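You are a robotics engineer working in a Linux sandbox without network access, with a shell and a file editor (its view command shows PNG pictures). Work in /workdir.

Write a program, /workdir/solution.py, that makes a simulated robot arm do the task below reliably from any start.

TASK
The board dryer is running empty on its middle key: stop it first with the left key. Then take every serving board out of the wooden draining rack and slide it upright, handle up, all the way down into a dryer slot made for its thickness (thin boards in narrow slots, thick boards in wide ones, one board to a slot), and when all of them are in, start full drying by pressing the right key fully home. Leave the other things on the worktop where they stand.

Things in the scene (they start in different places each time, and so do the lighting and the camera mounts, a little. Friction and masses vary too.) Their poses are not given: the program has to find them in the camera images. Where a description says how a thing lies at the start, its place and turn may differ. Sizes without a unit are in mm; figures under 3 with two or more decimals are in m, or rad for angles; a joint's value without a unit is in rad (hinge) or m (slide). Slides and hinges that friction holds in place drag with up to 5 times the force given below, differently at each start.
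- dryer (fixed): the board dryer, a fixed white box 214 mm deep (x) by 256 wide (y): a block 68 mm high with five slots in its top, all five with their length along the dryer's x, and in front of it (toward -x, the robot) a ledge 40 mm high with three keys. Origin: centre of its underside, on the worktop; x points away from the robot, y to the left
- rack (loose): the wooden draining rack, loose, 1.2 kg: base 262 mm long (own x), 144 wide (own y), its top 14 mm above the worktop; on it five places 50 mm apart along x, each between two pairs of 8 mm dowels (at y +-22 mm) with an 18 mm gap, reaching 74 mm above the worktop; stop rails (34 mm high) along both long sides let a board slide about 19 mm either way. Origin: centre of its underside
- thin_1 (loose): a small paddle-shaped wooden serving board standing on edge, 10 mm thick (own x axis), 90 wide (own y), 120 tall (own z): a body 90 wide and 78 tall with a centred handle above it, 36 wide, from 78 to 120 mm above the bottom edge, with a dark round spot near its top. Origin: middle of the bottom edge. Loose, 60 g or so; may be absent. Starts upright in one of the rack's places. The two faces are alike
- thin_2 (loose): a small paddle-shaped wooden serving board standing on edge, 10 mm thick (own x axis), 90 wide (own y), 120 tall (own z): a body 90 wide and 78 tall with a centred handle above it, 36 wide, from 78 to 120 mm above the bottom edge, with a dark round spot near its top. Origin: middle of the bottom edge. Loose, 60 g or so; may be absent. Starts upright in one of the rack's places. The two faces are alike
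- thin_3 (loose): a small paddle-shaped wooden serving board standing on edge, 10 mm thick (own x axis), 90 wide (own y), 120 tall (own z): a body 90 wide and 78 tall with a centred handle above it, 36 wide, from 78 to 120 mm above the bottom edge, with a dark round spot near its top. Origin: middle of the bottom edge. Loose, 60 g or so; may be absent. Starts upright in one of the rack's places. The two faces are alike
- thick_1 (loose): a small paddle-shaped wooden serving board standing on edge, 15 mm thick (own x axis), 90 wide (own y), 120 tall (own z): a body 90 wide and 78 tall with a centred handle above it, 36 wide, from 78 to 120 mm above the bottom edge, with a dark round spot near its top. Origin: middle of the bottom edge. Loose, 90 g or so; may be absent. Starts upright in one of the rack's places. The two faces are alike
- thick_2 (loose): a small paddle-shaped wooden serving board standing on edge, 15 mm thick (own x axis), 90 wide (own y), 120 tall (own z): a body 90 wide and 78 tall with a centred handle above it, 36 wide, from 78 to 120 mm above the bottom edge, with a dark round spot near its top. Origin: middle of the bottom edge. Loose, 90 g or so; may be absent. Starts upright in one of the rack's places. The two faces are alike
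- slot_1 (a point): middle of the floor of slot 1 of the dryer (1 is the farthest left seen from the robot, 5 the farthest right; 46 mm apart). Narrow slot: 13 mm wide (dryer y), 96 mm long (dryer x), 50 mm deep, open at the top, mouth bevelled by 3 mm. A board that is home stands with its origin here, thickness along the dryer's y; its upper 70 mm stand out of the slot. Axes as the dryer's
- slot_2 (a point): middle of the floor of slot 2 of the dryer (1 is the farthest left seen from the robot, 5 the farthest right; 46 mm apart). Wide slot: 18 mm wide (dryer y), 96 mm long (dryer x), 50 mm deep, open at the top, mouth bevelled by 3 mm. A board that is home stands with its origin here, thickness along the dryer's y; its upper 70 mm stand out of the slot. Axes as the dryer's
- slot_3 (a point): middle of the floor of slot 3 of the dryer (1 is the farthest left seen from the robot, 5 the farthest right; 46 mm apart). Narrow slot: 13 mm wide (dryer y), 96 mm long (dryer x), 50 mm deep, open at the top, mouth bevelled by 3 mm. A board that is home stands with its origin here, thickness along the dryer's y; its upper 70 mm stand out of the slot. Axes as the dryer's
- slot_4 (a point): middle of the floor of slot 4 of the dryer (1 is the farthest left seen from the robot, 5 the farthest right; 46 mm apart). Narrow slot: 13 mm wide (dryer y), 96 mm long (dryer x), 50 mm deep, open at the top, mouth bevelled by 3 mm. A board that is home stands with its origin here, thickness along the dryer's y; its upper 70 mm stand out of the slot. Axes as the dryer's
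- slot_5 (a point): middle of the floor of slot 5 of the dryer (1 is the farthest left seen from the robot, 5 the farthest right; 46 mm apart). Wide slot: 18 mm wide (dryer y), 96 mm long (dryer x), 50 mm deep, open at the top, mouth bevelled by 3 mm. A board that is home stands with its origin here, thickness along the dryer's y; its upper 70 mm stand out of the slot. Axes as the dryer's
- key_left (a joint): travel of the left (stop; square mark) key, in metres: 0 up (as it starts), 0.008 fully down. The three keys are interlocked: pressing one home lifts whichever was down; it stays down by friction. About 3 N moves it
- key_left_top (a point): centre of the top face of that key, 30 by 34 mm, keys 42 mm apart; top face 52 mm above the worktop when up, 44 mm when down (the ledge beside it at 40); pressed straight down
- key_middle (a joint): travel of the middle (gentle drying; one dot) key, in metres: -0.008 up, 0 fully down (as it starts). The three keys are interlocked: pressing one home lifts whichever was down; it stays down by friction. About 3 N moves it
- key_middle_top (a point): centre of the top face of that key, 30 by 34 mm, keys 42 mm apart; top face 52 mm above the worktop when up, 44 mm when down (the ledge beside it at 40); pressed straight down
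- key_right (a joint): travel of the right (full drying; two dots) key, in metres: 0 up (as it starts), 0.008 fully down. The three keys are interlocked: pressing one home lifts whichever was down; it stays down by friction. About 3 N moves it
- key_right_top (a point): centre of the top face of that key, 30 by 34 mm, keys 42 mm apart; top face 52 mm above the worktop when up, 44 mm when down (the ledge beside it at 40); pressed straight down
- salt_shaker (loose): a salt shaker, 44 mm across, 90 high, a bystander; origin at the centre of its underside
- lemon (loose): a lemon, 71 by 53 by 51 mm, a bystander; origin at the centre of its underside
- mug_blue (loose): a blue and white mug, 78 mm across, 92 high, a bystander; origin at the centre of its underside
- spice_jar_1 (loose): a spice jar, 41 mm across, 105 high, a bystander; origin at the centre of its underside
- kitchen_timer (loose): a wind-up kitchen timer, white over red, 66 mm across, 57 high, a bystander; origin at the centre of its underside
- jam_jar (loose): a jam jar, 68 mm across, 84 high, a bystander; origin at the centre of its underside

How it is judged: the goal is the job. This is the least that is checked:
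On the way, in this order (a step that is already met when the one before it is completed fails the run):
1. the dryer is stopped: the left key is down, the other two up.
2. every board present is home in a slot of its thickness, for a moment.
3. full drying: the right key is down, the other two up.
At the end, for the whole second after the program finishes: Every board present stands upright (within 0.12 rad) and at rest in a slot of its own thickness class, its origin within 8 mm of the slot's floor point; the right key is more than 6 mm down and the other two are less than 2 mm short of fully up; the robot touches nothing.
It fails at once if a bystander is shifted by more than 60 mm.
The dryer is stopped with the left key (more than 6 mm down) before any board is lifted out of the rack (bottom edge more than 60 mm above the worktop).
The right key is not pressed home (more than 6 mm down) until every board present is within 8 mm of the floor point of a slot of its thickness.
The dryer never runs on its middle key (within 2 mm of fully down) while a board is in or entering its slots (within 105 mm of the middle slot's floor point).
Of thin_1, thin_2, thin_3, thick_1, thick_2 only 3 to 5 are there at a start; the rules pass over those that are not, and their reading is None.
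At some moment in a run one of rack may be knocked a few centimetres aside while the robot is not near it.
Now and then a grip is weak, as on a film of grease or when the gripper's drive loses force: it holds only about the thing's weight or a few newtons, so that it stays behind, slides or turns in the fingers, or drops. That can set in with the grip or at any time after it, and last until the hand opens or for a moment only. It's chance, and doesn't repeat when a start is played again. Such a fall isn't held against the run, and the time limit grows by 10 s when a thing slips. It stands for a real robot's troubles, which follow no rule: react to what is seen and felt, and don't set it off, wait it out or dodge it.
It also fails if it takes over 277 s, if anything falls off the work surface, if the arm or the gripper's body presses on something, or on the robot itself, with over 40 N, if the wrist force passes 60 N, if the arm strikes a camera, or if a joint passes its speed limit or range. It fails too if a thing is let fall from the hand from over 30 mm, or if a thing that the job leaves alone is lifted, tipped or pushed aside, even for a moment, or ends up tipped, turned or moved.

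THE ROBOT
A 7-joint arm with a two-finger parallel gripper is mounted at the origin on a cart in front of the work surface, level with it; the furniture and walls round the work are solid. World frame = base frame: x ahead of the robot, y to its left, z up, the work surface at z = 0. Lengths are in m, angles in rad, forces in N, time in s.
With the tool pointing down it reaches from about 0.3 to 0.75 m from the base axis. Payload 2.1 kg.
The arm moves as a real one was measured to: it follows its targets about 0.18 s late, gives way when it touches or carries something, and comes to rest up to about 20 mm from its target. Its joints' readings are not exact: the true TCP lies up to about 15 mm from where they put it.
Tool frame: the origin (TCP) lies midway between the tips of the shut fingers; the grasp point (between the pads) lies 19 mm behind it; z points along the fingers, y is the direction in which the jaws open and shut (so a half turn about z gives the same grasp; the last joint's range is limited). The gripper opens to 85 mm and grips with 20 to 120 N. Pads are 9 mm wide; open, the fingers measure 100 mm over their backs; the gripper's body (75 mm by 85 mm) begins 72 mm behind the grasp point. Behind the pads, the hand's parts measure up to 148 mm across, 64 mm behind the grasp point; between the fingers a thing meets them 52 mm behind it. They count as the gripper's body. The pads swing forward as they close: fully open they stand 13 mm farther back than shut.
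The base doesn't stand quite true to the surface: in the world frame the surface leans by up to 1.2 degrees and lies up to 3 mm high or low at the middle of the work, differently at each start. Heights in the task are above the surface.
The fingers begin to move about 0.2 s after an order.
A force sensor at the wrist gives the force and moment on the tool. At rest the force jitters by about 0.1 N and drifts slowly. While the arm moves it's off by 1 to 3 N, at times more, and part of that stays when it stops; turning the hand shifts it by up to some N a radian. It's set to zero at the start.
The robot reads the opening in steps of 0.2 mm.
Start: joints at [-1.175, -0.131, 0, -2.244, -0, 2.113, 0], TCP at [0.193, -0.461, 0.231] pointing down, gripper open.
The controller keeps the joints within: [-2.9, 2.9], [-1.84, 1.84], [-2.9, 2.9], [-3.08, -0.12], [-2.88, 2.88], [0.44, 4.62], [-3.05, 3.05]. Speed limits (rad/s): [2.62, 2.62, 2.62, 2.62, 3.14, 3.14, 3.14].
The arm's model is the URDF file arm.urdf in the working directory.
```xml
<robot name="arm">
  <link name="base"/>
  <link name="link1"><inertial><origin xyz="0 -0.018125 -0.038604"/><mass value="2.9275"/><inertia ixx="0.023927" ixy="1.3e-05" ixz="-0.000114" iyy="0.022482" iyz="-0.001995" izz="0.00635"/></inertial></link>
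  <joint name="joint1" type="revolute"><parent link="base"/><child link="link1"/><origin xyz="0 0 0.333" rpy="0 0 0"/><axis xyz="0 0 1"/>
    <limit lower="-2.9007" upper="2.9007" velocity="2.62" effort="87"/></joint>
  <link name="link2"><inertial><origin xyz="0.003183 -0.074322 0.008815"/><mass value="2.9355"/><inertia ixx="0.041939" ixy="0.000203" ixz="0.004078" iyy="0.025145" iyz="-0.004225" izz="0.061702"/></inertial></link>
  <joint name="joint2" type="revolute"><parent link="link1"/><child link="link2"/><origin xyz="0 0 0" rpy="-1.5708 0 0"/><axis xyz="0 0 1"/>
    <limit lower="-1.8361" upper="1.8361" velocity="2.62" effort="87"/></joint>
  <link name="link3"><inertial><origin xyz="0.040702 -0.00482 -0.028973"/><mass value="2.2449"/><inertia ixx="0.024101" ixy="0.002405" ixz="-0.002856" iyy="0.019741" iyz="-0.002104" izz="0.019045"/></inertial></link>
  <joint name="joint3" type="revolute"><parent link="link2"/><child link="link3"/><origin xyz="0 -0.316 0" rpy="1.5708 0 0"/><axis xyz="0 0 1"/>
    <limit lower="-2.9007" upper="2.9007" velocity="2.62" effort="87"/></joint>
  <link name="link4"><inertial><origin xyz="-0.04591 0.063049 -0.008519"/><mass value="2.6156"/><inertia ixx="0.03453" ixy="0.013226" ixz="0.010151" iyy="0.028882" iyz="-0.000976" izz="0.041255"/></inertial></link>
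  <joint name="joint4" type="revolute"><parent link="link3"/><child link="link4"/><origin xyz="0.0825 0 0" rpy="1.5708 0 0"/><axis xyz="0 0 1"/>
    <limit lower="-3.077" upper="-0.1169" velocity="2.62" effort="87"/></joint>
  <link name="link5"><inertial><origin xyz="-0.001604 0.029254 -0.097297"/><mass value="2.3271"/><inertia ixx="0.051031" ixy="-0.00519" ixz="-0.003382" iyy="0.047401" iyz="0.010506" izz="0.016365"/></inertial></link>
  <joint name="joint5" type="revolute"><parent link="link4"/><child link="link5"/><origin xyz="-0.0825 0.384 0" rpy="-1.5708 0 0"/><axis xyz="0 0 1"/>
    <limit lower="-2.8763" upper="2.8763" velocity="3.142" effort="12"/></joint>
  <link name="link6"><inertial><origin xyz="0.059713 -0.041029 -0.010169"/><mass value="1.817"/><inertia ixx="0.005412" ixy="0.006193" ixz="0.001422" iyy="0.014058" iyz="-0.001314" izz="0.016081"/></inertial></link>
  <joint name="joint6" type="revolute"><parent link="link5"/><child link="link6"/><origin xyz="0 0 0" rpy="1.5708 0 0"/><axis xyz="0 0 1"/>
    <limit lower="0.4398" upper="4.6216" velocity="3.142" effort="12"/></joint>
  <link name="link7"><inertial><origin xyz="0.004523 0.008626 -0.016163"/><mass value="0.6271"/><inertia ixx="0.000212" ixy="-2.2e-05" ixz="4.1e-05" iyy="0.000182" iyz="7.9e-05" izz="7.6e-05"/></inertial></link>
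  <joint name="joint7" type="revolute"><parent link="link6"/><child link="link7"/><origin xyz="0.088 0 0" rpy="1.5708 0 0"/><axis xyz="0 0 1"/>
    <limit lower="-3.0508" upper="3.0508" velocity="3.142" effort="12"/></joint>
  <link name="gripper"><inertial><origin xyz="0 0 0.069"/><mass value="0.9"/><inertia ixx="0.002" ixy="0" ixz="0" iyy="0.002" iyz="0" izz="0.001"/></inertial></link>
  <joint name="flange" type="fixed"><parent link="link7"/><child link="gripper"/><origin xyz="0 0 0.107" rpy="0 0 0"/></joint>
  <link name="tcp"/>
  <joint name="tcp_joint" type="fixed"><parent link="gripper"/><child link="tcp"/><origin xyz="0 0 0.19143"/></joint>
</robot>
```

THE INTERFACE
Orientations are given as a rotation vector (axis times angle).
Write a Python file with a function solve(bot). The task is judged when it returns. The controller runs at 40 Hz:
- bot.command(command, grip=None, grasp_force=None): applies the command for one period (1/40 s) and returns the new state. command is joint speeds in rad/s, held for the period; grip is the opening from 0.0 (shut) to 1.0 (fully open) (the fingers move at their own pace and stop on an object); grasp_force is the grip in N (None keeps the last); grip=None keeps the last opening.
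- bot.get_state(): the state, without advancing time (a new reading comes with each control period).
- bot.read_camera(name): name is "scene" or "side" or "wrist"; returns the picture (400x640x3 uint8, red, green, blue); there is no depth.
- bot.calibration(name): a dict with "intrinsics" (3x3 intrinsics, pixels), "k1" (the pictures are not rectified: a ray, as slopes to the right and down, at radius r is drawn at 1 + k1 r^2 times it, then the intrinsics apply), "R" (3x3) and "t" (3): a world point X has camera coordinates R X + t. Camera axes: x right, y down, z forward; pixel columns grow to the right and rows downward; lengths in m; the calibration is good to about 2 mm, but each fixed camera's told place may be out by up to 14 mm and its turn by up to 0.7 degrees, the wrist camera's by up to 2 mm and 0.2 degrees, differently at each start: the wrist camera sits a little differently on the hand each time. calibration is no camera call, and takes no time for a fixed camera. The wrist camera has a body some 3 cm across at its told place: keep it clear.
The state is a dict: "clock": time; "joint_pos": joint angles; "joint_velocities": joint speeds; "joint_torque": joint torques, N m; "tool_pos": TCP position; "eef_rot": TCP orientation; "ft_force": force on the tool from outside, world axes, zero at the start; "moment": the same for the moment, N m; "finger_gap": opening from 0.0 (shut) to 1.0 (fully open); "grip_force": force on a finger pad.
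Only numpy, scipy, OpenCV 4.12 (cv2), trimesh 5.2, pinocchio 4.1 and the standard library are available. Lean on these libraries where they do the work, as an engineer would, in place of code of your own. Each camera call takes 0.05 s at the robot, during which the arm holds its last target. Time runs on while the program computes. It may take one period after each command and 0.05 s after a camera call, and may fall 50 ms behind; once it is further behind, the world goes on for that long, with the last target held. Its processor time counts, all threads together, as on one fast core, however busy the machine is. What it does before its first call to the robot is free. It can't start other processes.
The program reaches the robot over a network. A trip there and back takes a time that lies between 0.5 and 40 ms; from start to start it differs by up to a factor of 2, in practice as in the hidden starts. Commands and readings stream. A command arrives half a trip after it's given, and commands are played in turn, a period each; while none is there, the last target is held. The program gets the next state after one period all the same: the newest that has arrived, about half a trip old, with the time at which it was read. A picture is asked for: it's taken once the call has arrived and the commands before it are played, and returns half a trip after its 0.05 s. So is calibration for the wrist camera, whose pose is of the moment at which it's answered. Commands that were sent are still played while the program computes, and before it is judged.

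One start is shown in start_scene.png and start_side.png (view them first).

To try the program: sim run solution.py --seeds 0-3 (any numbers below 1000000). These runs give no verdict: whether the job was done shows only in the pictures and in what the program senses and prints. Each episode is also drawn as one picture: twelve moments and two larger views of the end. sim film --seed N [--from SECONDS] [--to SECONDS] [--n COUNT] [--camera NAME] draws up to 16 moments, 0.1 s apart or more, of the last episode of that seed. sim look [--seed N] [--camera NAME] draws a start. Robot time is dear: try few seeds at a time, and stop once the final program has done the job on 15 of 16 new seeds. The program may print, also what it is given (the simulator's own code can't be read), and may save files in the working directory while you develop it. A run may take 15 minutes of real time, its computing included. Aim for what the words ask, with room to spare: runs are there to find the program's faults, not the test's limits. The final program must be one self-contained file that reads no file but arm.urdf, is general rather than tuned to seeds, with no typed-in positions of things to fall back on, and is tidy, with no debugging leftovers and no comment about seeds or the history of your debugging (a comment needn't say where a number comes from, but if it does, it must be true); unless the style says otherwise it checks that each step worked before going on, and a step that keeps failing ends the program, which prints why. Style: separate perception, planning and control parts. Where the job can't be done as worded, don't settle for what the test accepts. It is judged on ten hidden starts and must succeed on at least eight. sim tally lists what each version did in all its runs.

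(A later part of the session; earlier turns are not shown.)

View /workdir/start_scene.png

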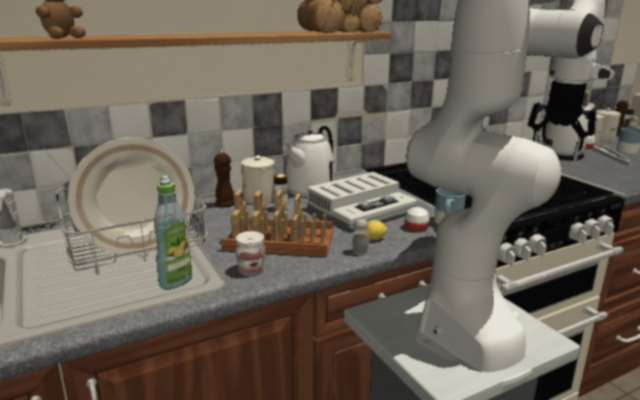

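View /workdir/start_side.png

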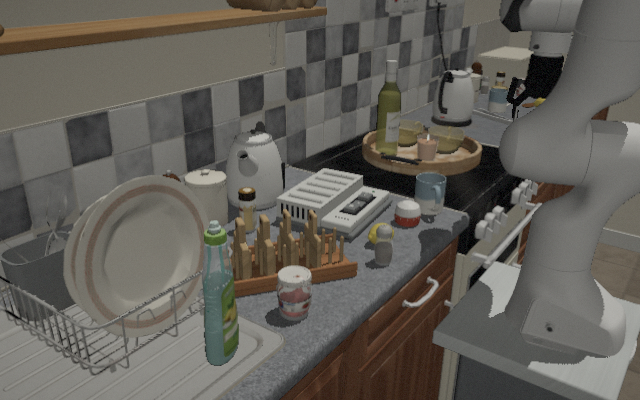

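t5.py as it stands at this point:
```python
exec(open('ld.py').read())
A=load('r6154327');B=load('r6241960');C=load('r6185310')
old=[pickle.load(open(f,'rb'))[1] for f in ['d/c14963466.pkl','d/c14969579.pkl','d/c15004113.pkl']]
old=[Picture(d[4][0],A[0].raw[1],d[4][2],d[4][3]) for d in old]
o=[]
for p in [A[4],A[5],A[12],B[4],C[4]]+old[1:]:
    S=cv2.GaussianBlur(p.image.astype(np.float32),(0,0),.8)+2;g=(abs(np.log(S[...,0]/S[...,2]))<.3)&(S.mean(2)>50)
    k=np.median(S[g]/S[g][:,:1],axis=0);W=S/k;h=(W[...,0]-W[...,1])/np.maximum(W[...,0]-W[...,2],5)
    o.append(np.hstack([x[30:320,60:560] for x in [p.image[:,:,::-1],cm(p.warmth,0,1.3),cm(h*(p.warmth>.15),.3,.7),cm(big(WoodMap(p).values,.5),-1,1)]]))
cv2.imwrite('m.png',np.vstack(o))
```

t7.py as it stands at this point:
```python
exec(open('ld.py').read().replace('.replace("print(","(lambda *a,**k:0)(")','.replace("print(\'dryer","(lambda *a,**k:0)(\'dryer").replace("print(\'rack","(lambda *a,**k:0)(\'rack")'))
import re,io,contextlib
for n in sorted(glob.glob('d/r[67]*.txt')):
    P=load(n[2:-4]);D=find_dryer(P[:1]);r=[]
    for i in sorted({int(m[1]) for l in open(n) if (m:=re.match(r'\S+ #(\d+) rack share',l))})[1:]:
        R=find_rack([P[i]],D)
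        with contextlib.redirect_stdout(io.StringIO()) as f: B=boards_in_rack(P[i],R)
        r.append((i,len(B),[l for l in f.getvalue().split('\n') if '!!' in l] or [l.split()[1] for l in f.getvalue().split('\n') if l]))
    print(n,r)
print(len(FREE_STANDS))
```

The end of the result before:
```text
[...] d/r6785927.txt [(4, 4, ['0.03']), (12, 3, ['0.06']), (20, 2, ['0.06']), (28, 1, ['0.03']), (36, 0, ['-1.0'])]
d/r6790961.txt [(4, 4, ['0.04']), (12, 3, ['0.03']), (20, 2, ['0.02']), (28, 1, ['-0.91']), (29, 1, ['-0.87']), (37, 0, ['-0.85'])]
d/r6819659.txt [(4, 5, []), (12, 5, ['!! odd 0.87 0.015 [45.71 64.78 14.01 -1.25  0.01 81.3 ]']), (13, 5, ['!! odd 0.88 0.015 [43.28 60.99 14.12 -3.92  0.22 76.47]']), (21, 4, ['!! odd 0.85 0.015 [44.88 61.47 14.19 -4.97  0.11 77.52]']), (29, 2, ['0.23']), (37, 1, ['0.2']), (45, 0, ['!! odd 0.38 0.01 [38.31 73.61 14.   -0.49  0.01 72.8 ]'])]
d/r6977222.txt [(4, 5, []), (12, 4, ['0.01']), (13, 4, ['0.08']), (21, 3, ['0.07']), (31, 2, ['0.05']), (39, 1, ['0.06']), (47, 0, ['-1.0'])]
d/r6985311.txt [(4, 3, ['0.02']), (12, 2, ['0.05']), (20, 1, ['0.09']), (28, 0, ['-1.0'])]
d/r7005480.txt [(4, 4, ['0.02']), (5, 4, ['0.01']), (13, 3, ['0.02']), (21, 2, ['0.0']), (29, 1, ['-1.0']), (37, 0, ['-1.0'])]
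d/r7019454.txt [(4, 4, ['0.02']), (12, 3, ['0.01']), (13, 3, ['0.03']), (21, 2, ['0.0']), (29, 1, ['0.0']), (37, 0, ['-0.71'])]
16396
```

```bash
cd /workdir; cat > t5.py <<'E'
exec(open('ld.py').read())
A=load('r6819659');o=[]
for p in [A[4],A[12],A[21],A[30],A[45]]:
    o.append(np.hstack([x[30:320,80:560] for x in [p.image[:,:,::-1],cm(p.warmth,0,1.3),cm(p.redness*(p.warmth>.15),.3,.7),cm(big(WoodMap(p).values,.5),-1,1)]]))
cv2.imwrite('m.png',np.vstack(o))
E
python t5.py
```

View /workdir/m.png

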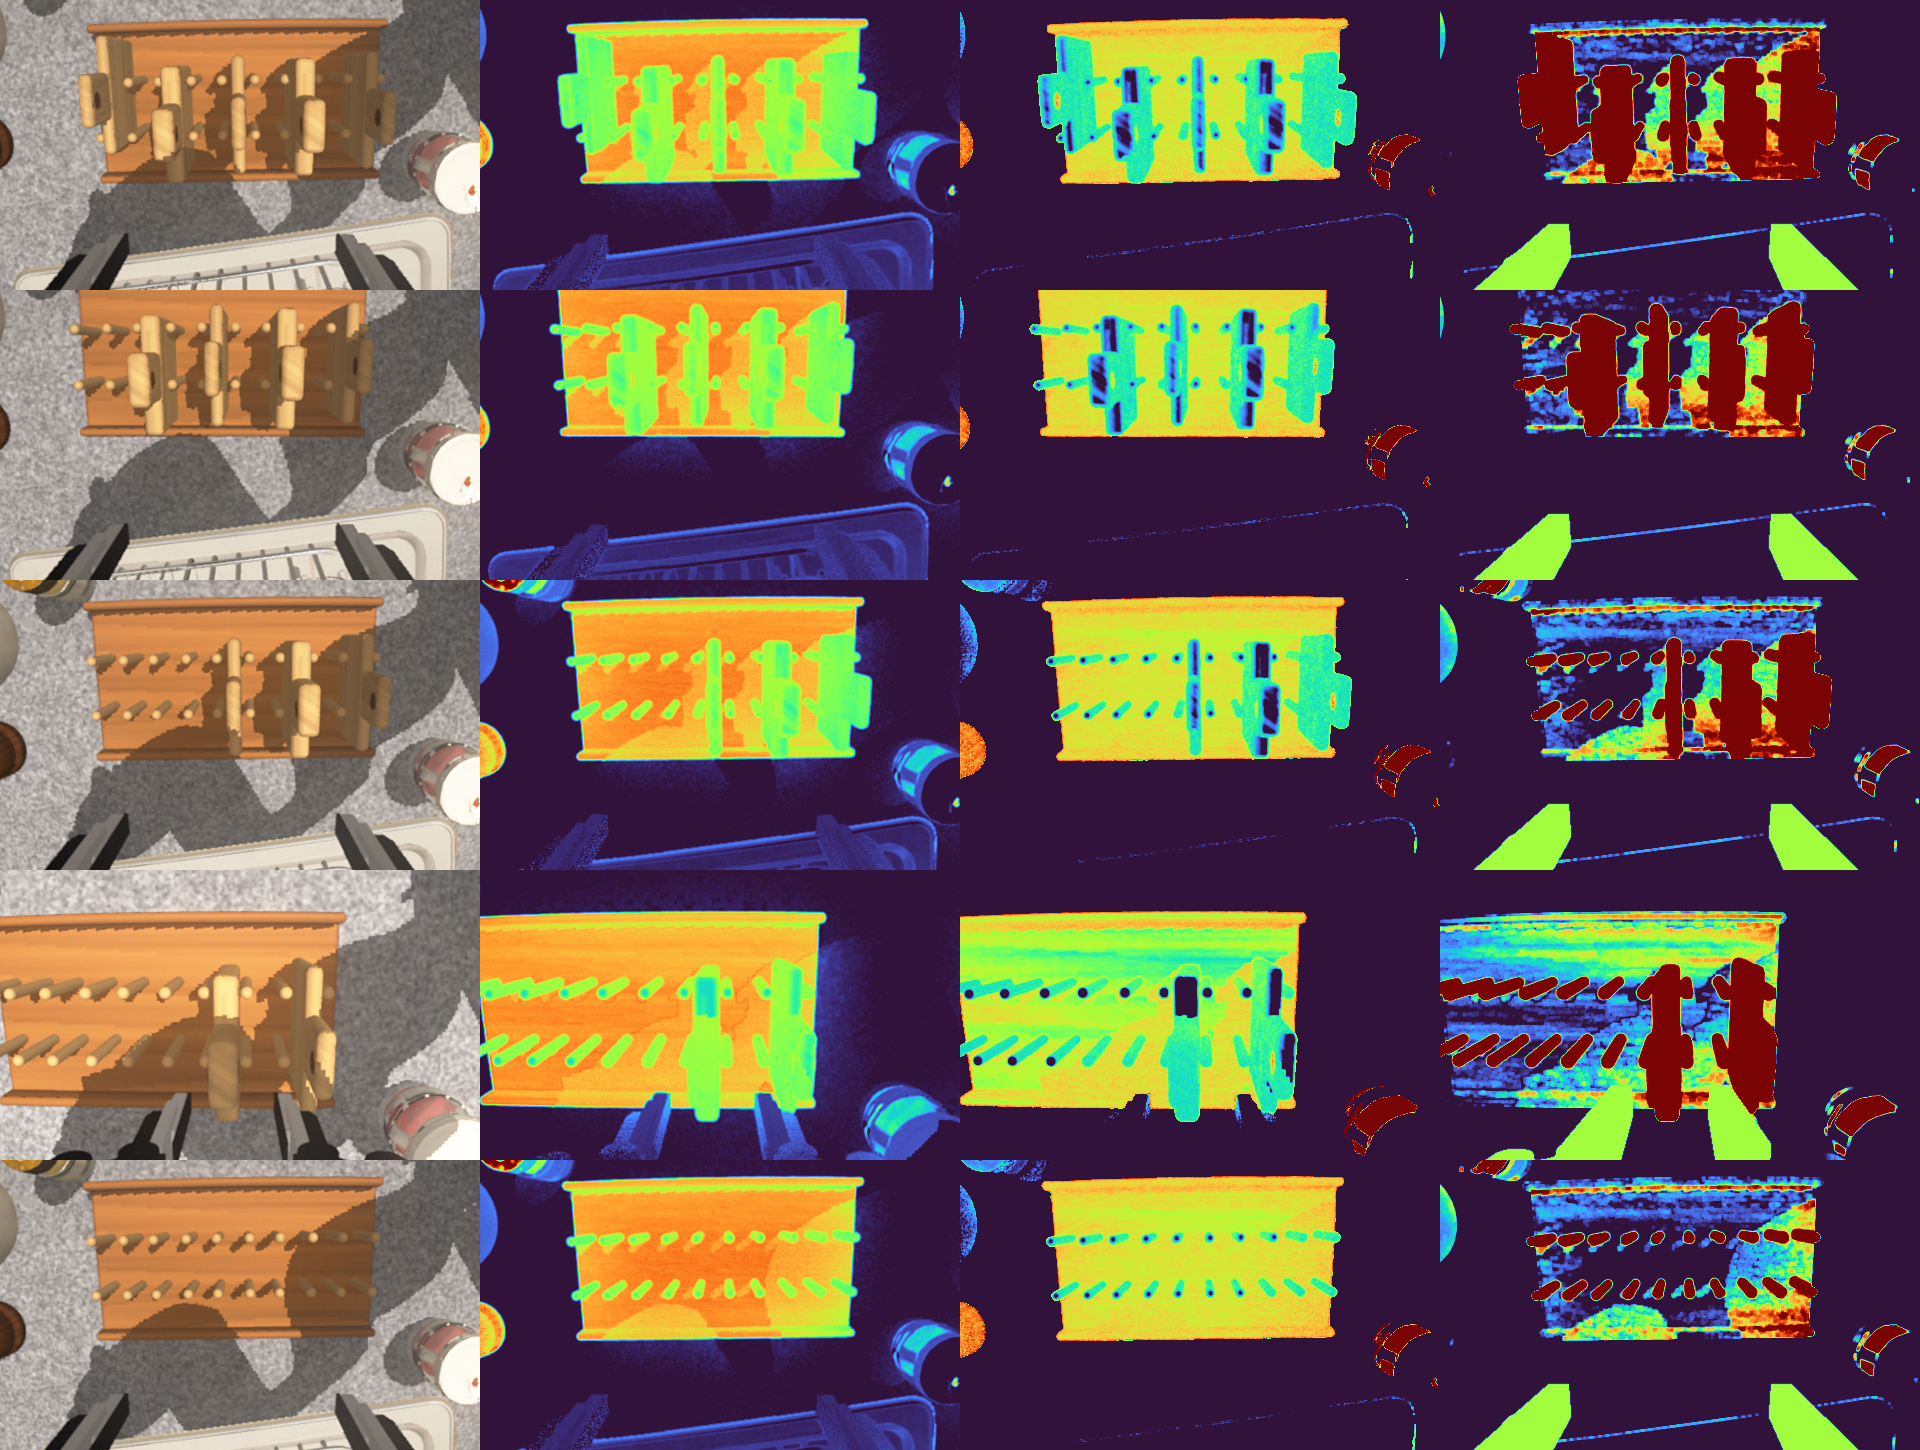

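```bash
cd /workdir; cat > t8.py <<'E'
exec(open('ld.py').read())
import re
rows=[]
for n in sorted(glob.glob('d/r[67]*.txt')):
    P=load(n[2:-4]);D=find_dryer(P[:1]);res=[]
    for i in sorted({int(m[1]) for l in open(n) if (m:=re.match(r'\S+ #(\d+) rack share',l))})[1::2]:
        p=P[i];R=find_rack([p],D);B=[b for b in boards_in_rack(p,R) if b.match>.9]
        def mask(parts):
            m=np.zeros((400,640),np.uint8)
            for x in parts: cv2.fillConvexPoly(m,cv2.convexHull(p.project(x).round().astype(np.int32)),1)
            return m
        bm=mask([x for b in B for x in b.parts()]+dowel_parts(R));K=np.ones((5,5),np.uint8)
        rm=cv2.erode(mask([apply(R,rounded_box((-.072,-.131,.01),(.072,.131,.014),.001))]),K)&(1-cv2.dilate(bm,K));bm=cv2.erode(bm,K)
        x,y=np.meshgrid(np.linspace(-.06,.06,20),np.linspace(-.12,.12,40));px=p.project(apply(R,np.stack([x,y,0*x+.014],-1)))
        G=np.percentile(p.sample(p.warmth,px),75);w=p.warmth;h=cv2.blur(p.redness,(3,3));H=np.percentile(p.sample(h,px),75)
        L=cv2.blur(cv2.dilate(cv2.medianBlur(w,5),np.ones((35,35),np.uint8)),(15,15))
        rules={'old':.88-w-4*np.clip(h-.535,0,.05),'G.82':.82*G-w-4*np.clip(h-.535,0,.05),'G.84':.84*G-w-4*np.clip(h-.535,0,.05),'G.84r':.84*G-w-4*np.clip(h-(H-.03),0,.05),'G.86r':.86*G-w-5*np.clip(h-(H-.03),0,.05),'L':.82*np.clip(L,.95*G,1.1*G)-w-4*np.clip(h-.535,0,.05)}
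        res.append([[100*(v[bm>0]<.04).mean(),100*(v[rm>0]>-.04).mean()] for v in rules.values()])
    print(n,round(G,2),round(H,3),np.max(res,0).round(0).tolist())
E
python t8.py
```

```text
d/r6154327.txt 1.01 0.534 [[0.0, 31.0], [1.0, 9.0], [1.0, 13.0], [2.0, 4.0], [2.0, 3.0], [2.0, 8.0]]
d/r6185310.txt 1.02 0.524 [[1.0, 0.0], [1.0, 0.0], [1.0, 0.0], [1.0, 0.0], [1.0, 0.0], [1.0, 0.0]]
d/r6200703.txt 1.0 0.556 [[1.0, 0.0], [1.0, 0.0], [1.0, 0.0], [1.0, 0.0], [1.0, 0.0], [1.0, 0.0]]
d/r6241960.txt 1.0 0.544 [[1.0, 1.0], [1.0, 0.0], [1.0, 0.0], [1.0, 0.0], [1.0, 0.0], [1.0, 0.0]]
d/r6729805.txt 1.0 0.55 [[1.0, 6.0], [1.0, 2.0], [1.0, 3.0], [1.0, 2.0], [1.0, 1.0], [1.0, 2.0]]
d/r6785927.txt 1.03 0.564 [[1.0, 2.0], [1.0, 1.0], [1.0, 1.0], [1.0, 1.0], [1.0, 0.0], [1.0, 0.0]]
d/r6790961.txt 0.98 0.537 [[1.0, 16.0], [1.0, 0.0], [1.0, 0.0], [1.0, 0.0], [1.0, 0.0], [1.0, 0.0]]
d/r6819659.txt 0.96 0.541 [[4.0, 42.0], [8.0, 11.0], [7.0, 14.0], [8.0, 8.0], [8.0, 7.0], [9.0, 12.0]]
d/r6977222.txt 0.98 0.525 [[1.0, 10.0], [1.0, 0.0], [1.0, 0.0], [1.0, 0.0], [1.0, 0.0], [1.0, 0.0]]
d/r6985311.txt 0.97 0.571 [[0.0, 1.0], [1.0, 0.0], [1.0, 0.0], [1.0, 0.0], [0.0, 0.0], [1.0, 0.0]]
d/r7005480.txt 1.08 0.539 [[1.0, 2.0], [1.0, 2.0], [1.0, 3.0], [2.0, 1.0], [2.0, 1.0], [1.0, 2.0]]
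d/r7019454.txt 1.04 0.526 [[0.0, 1.0], [1.0, 0.0], [0.0, 1.0], [1.0, 0.0], [1.0, 0.0], [1.0, 0.0]]
```

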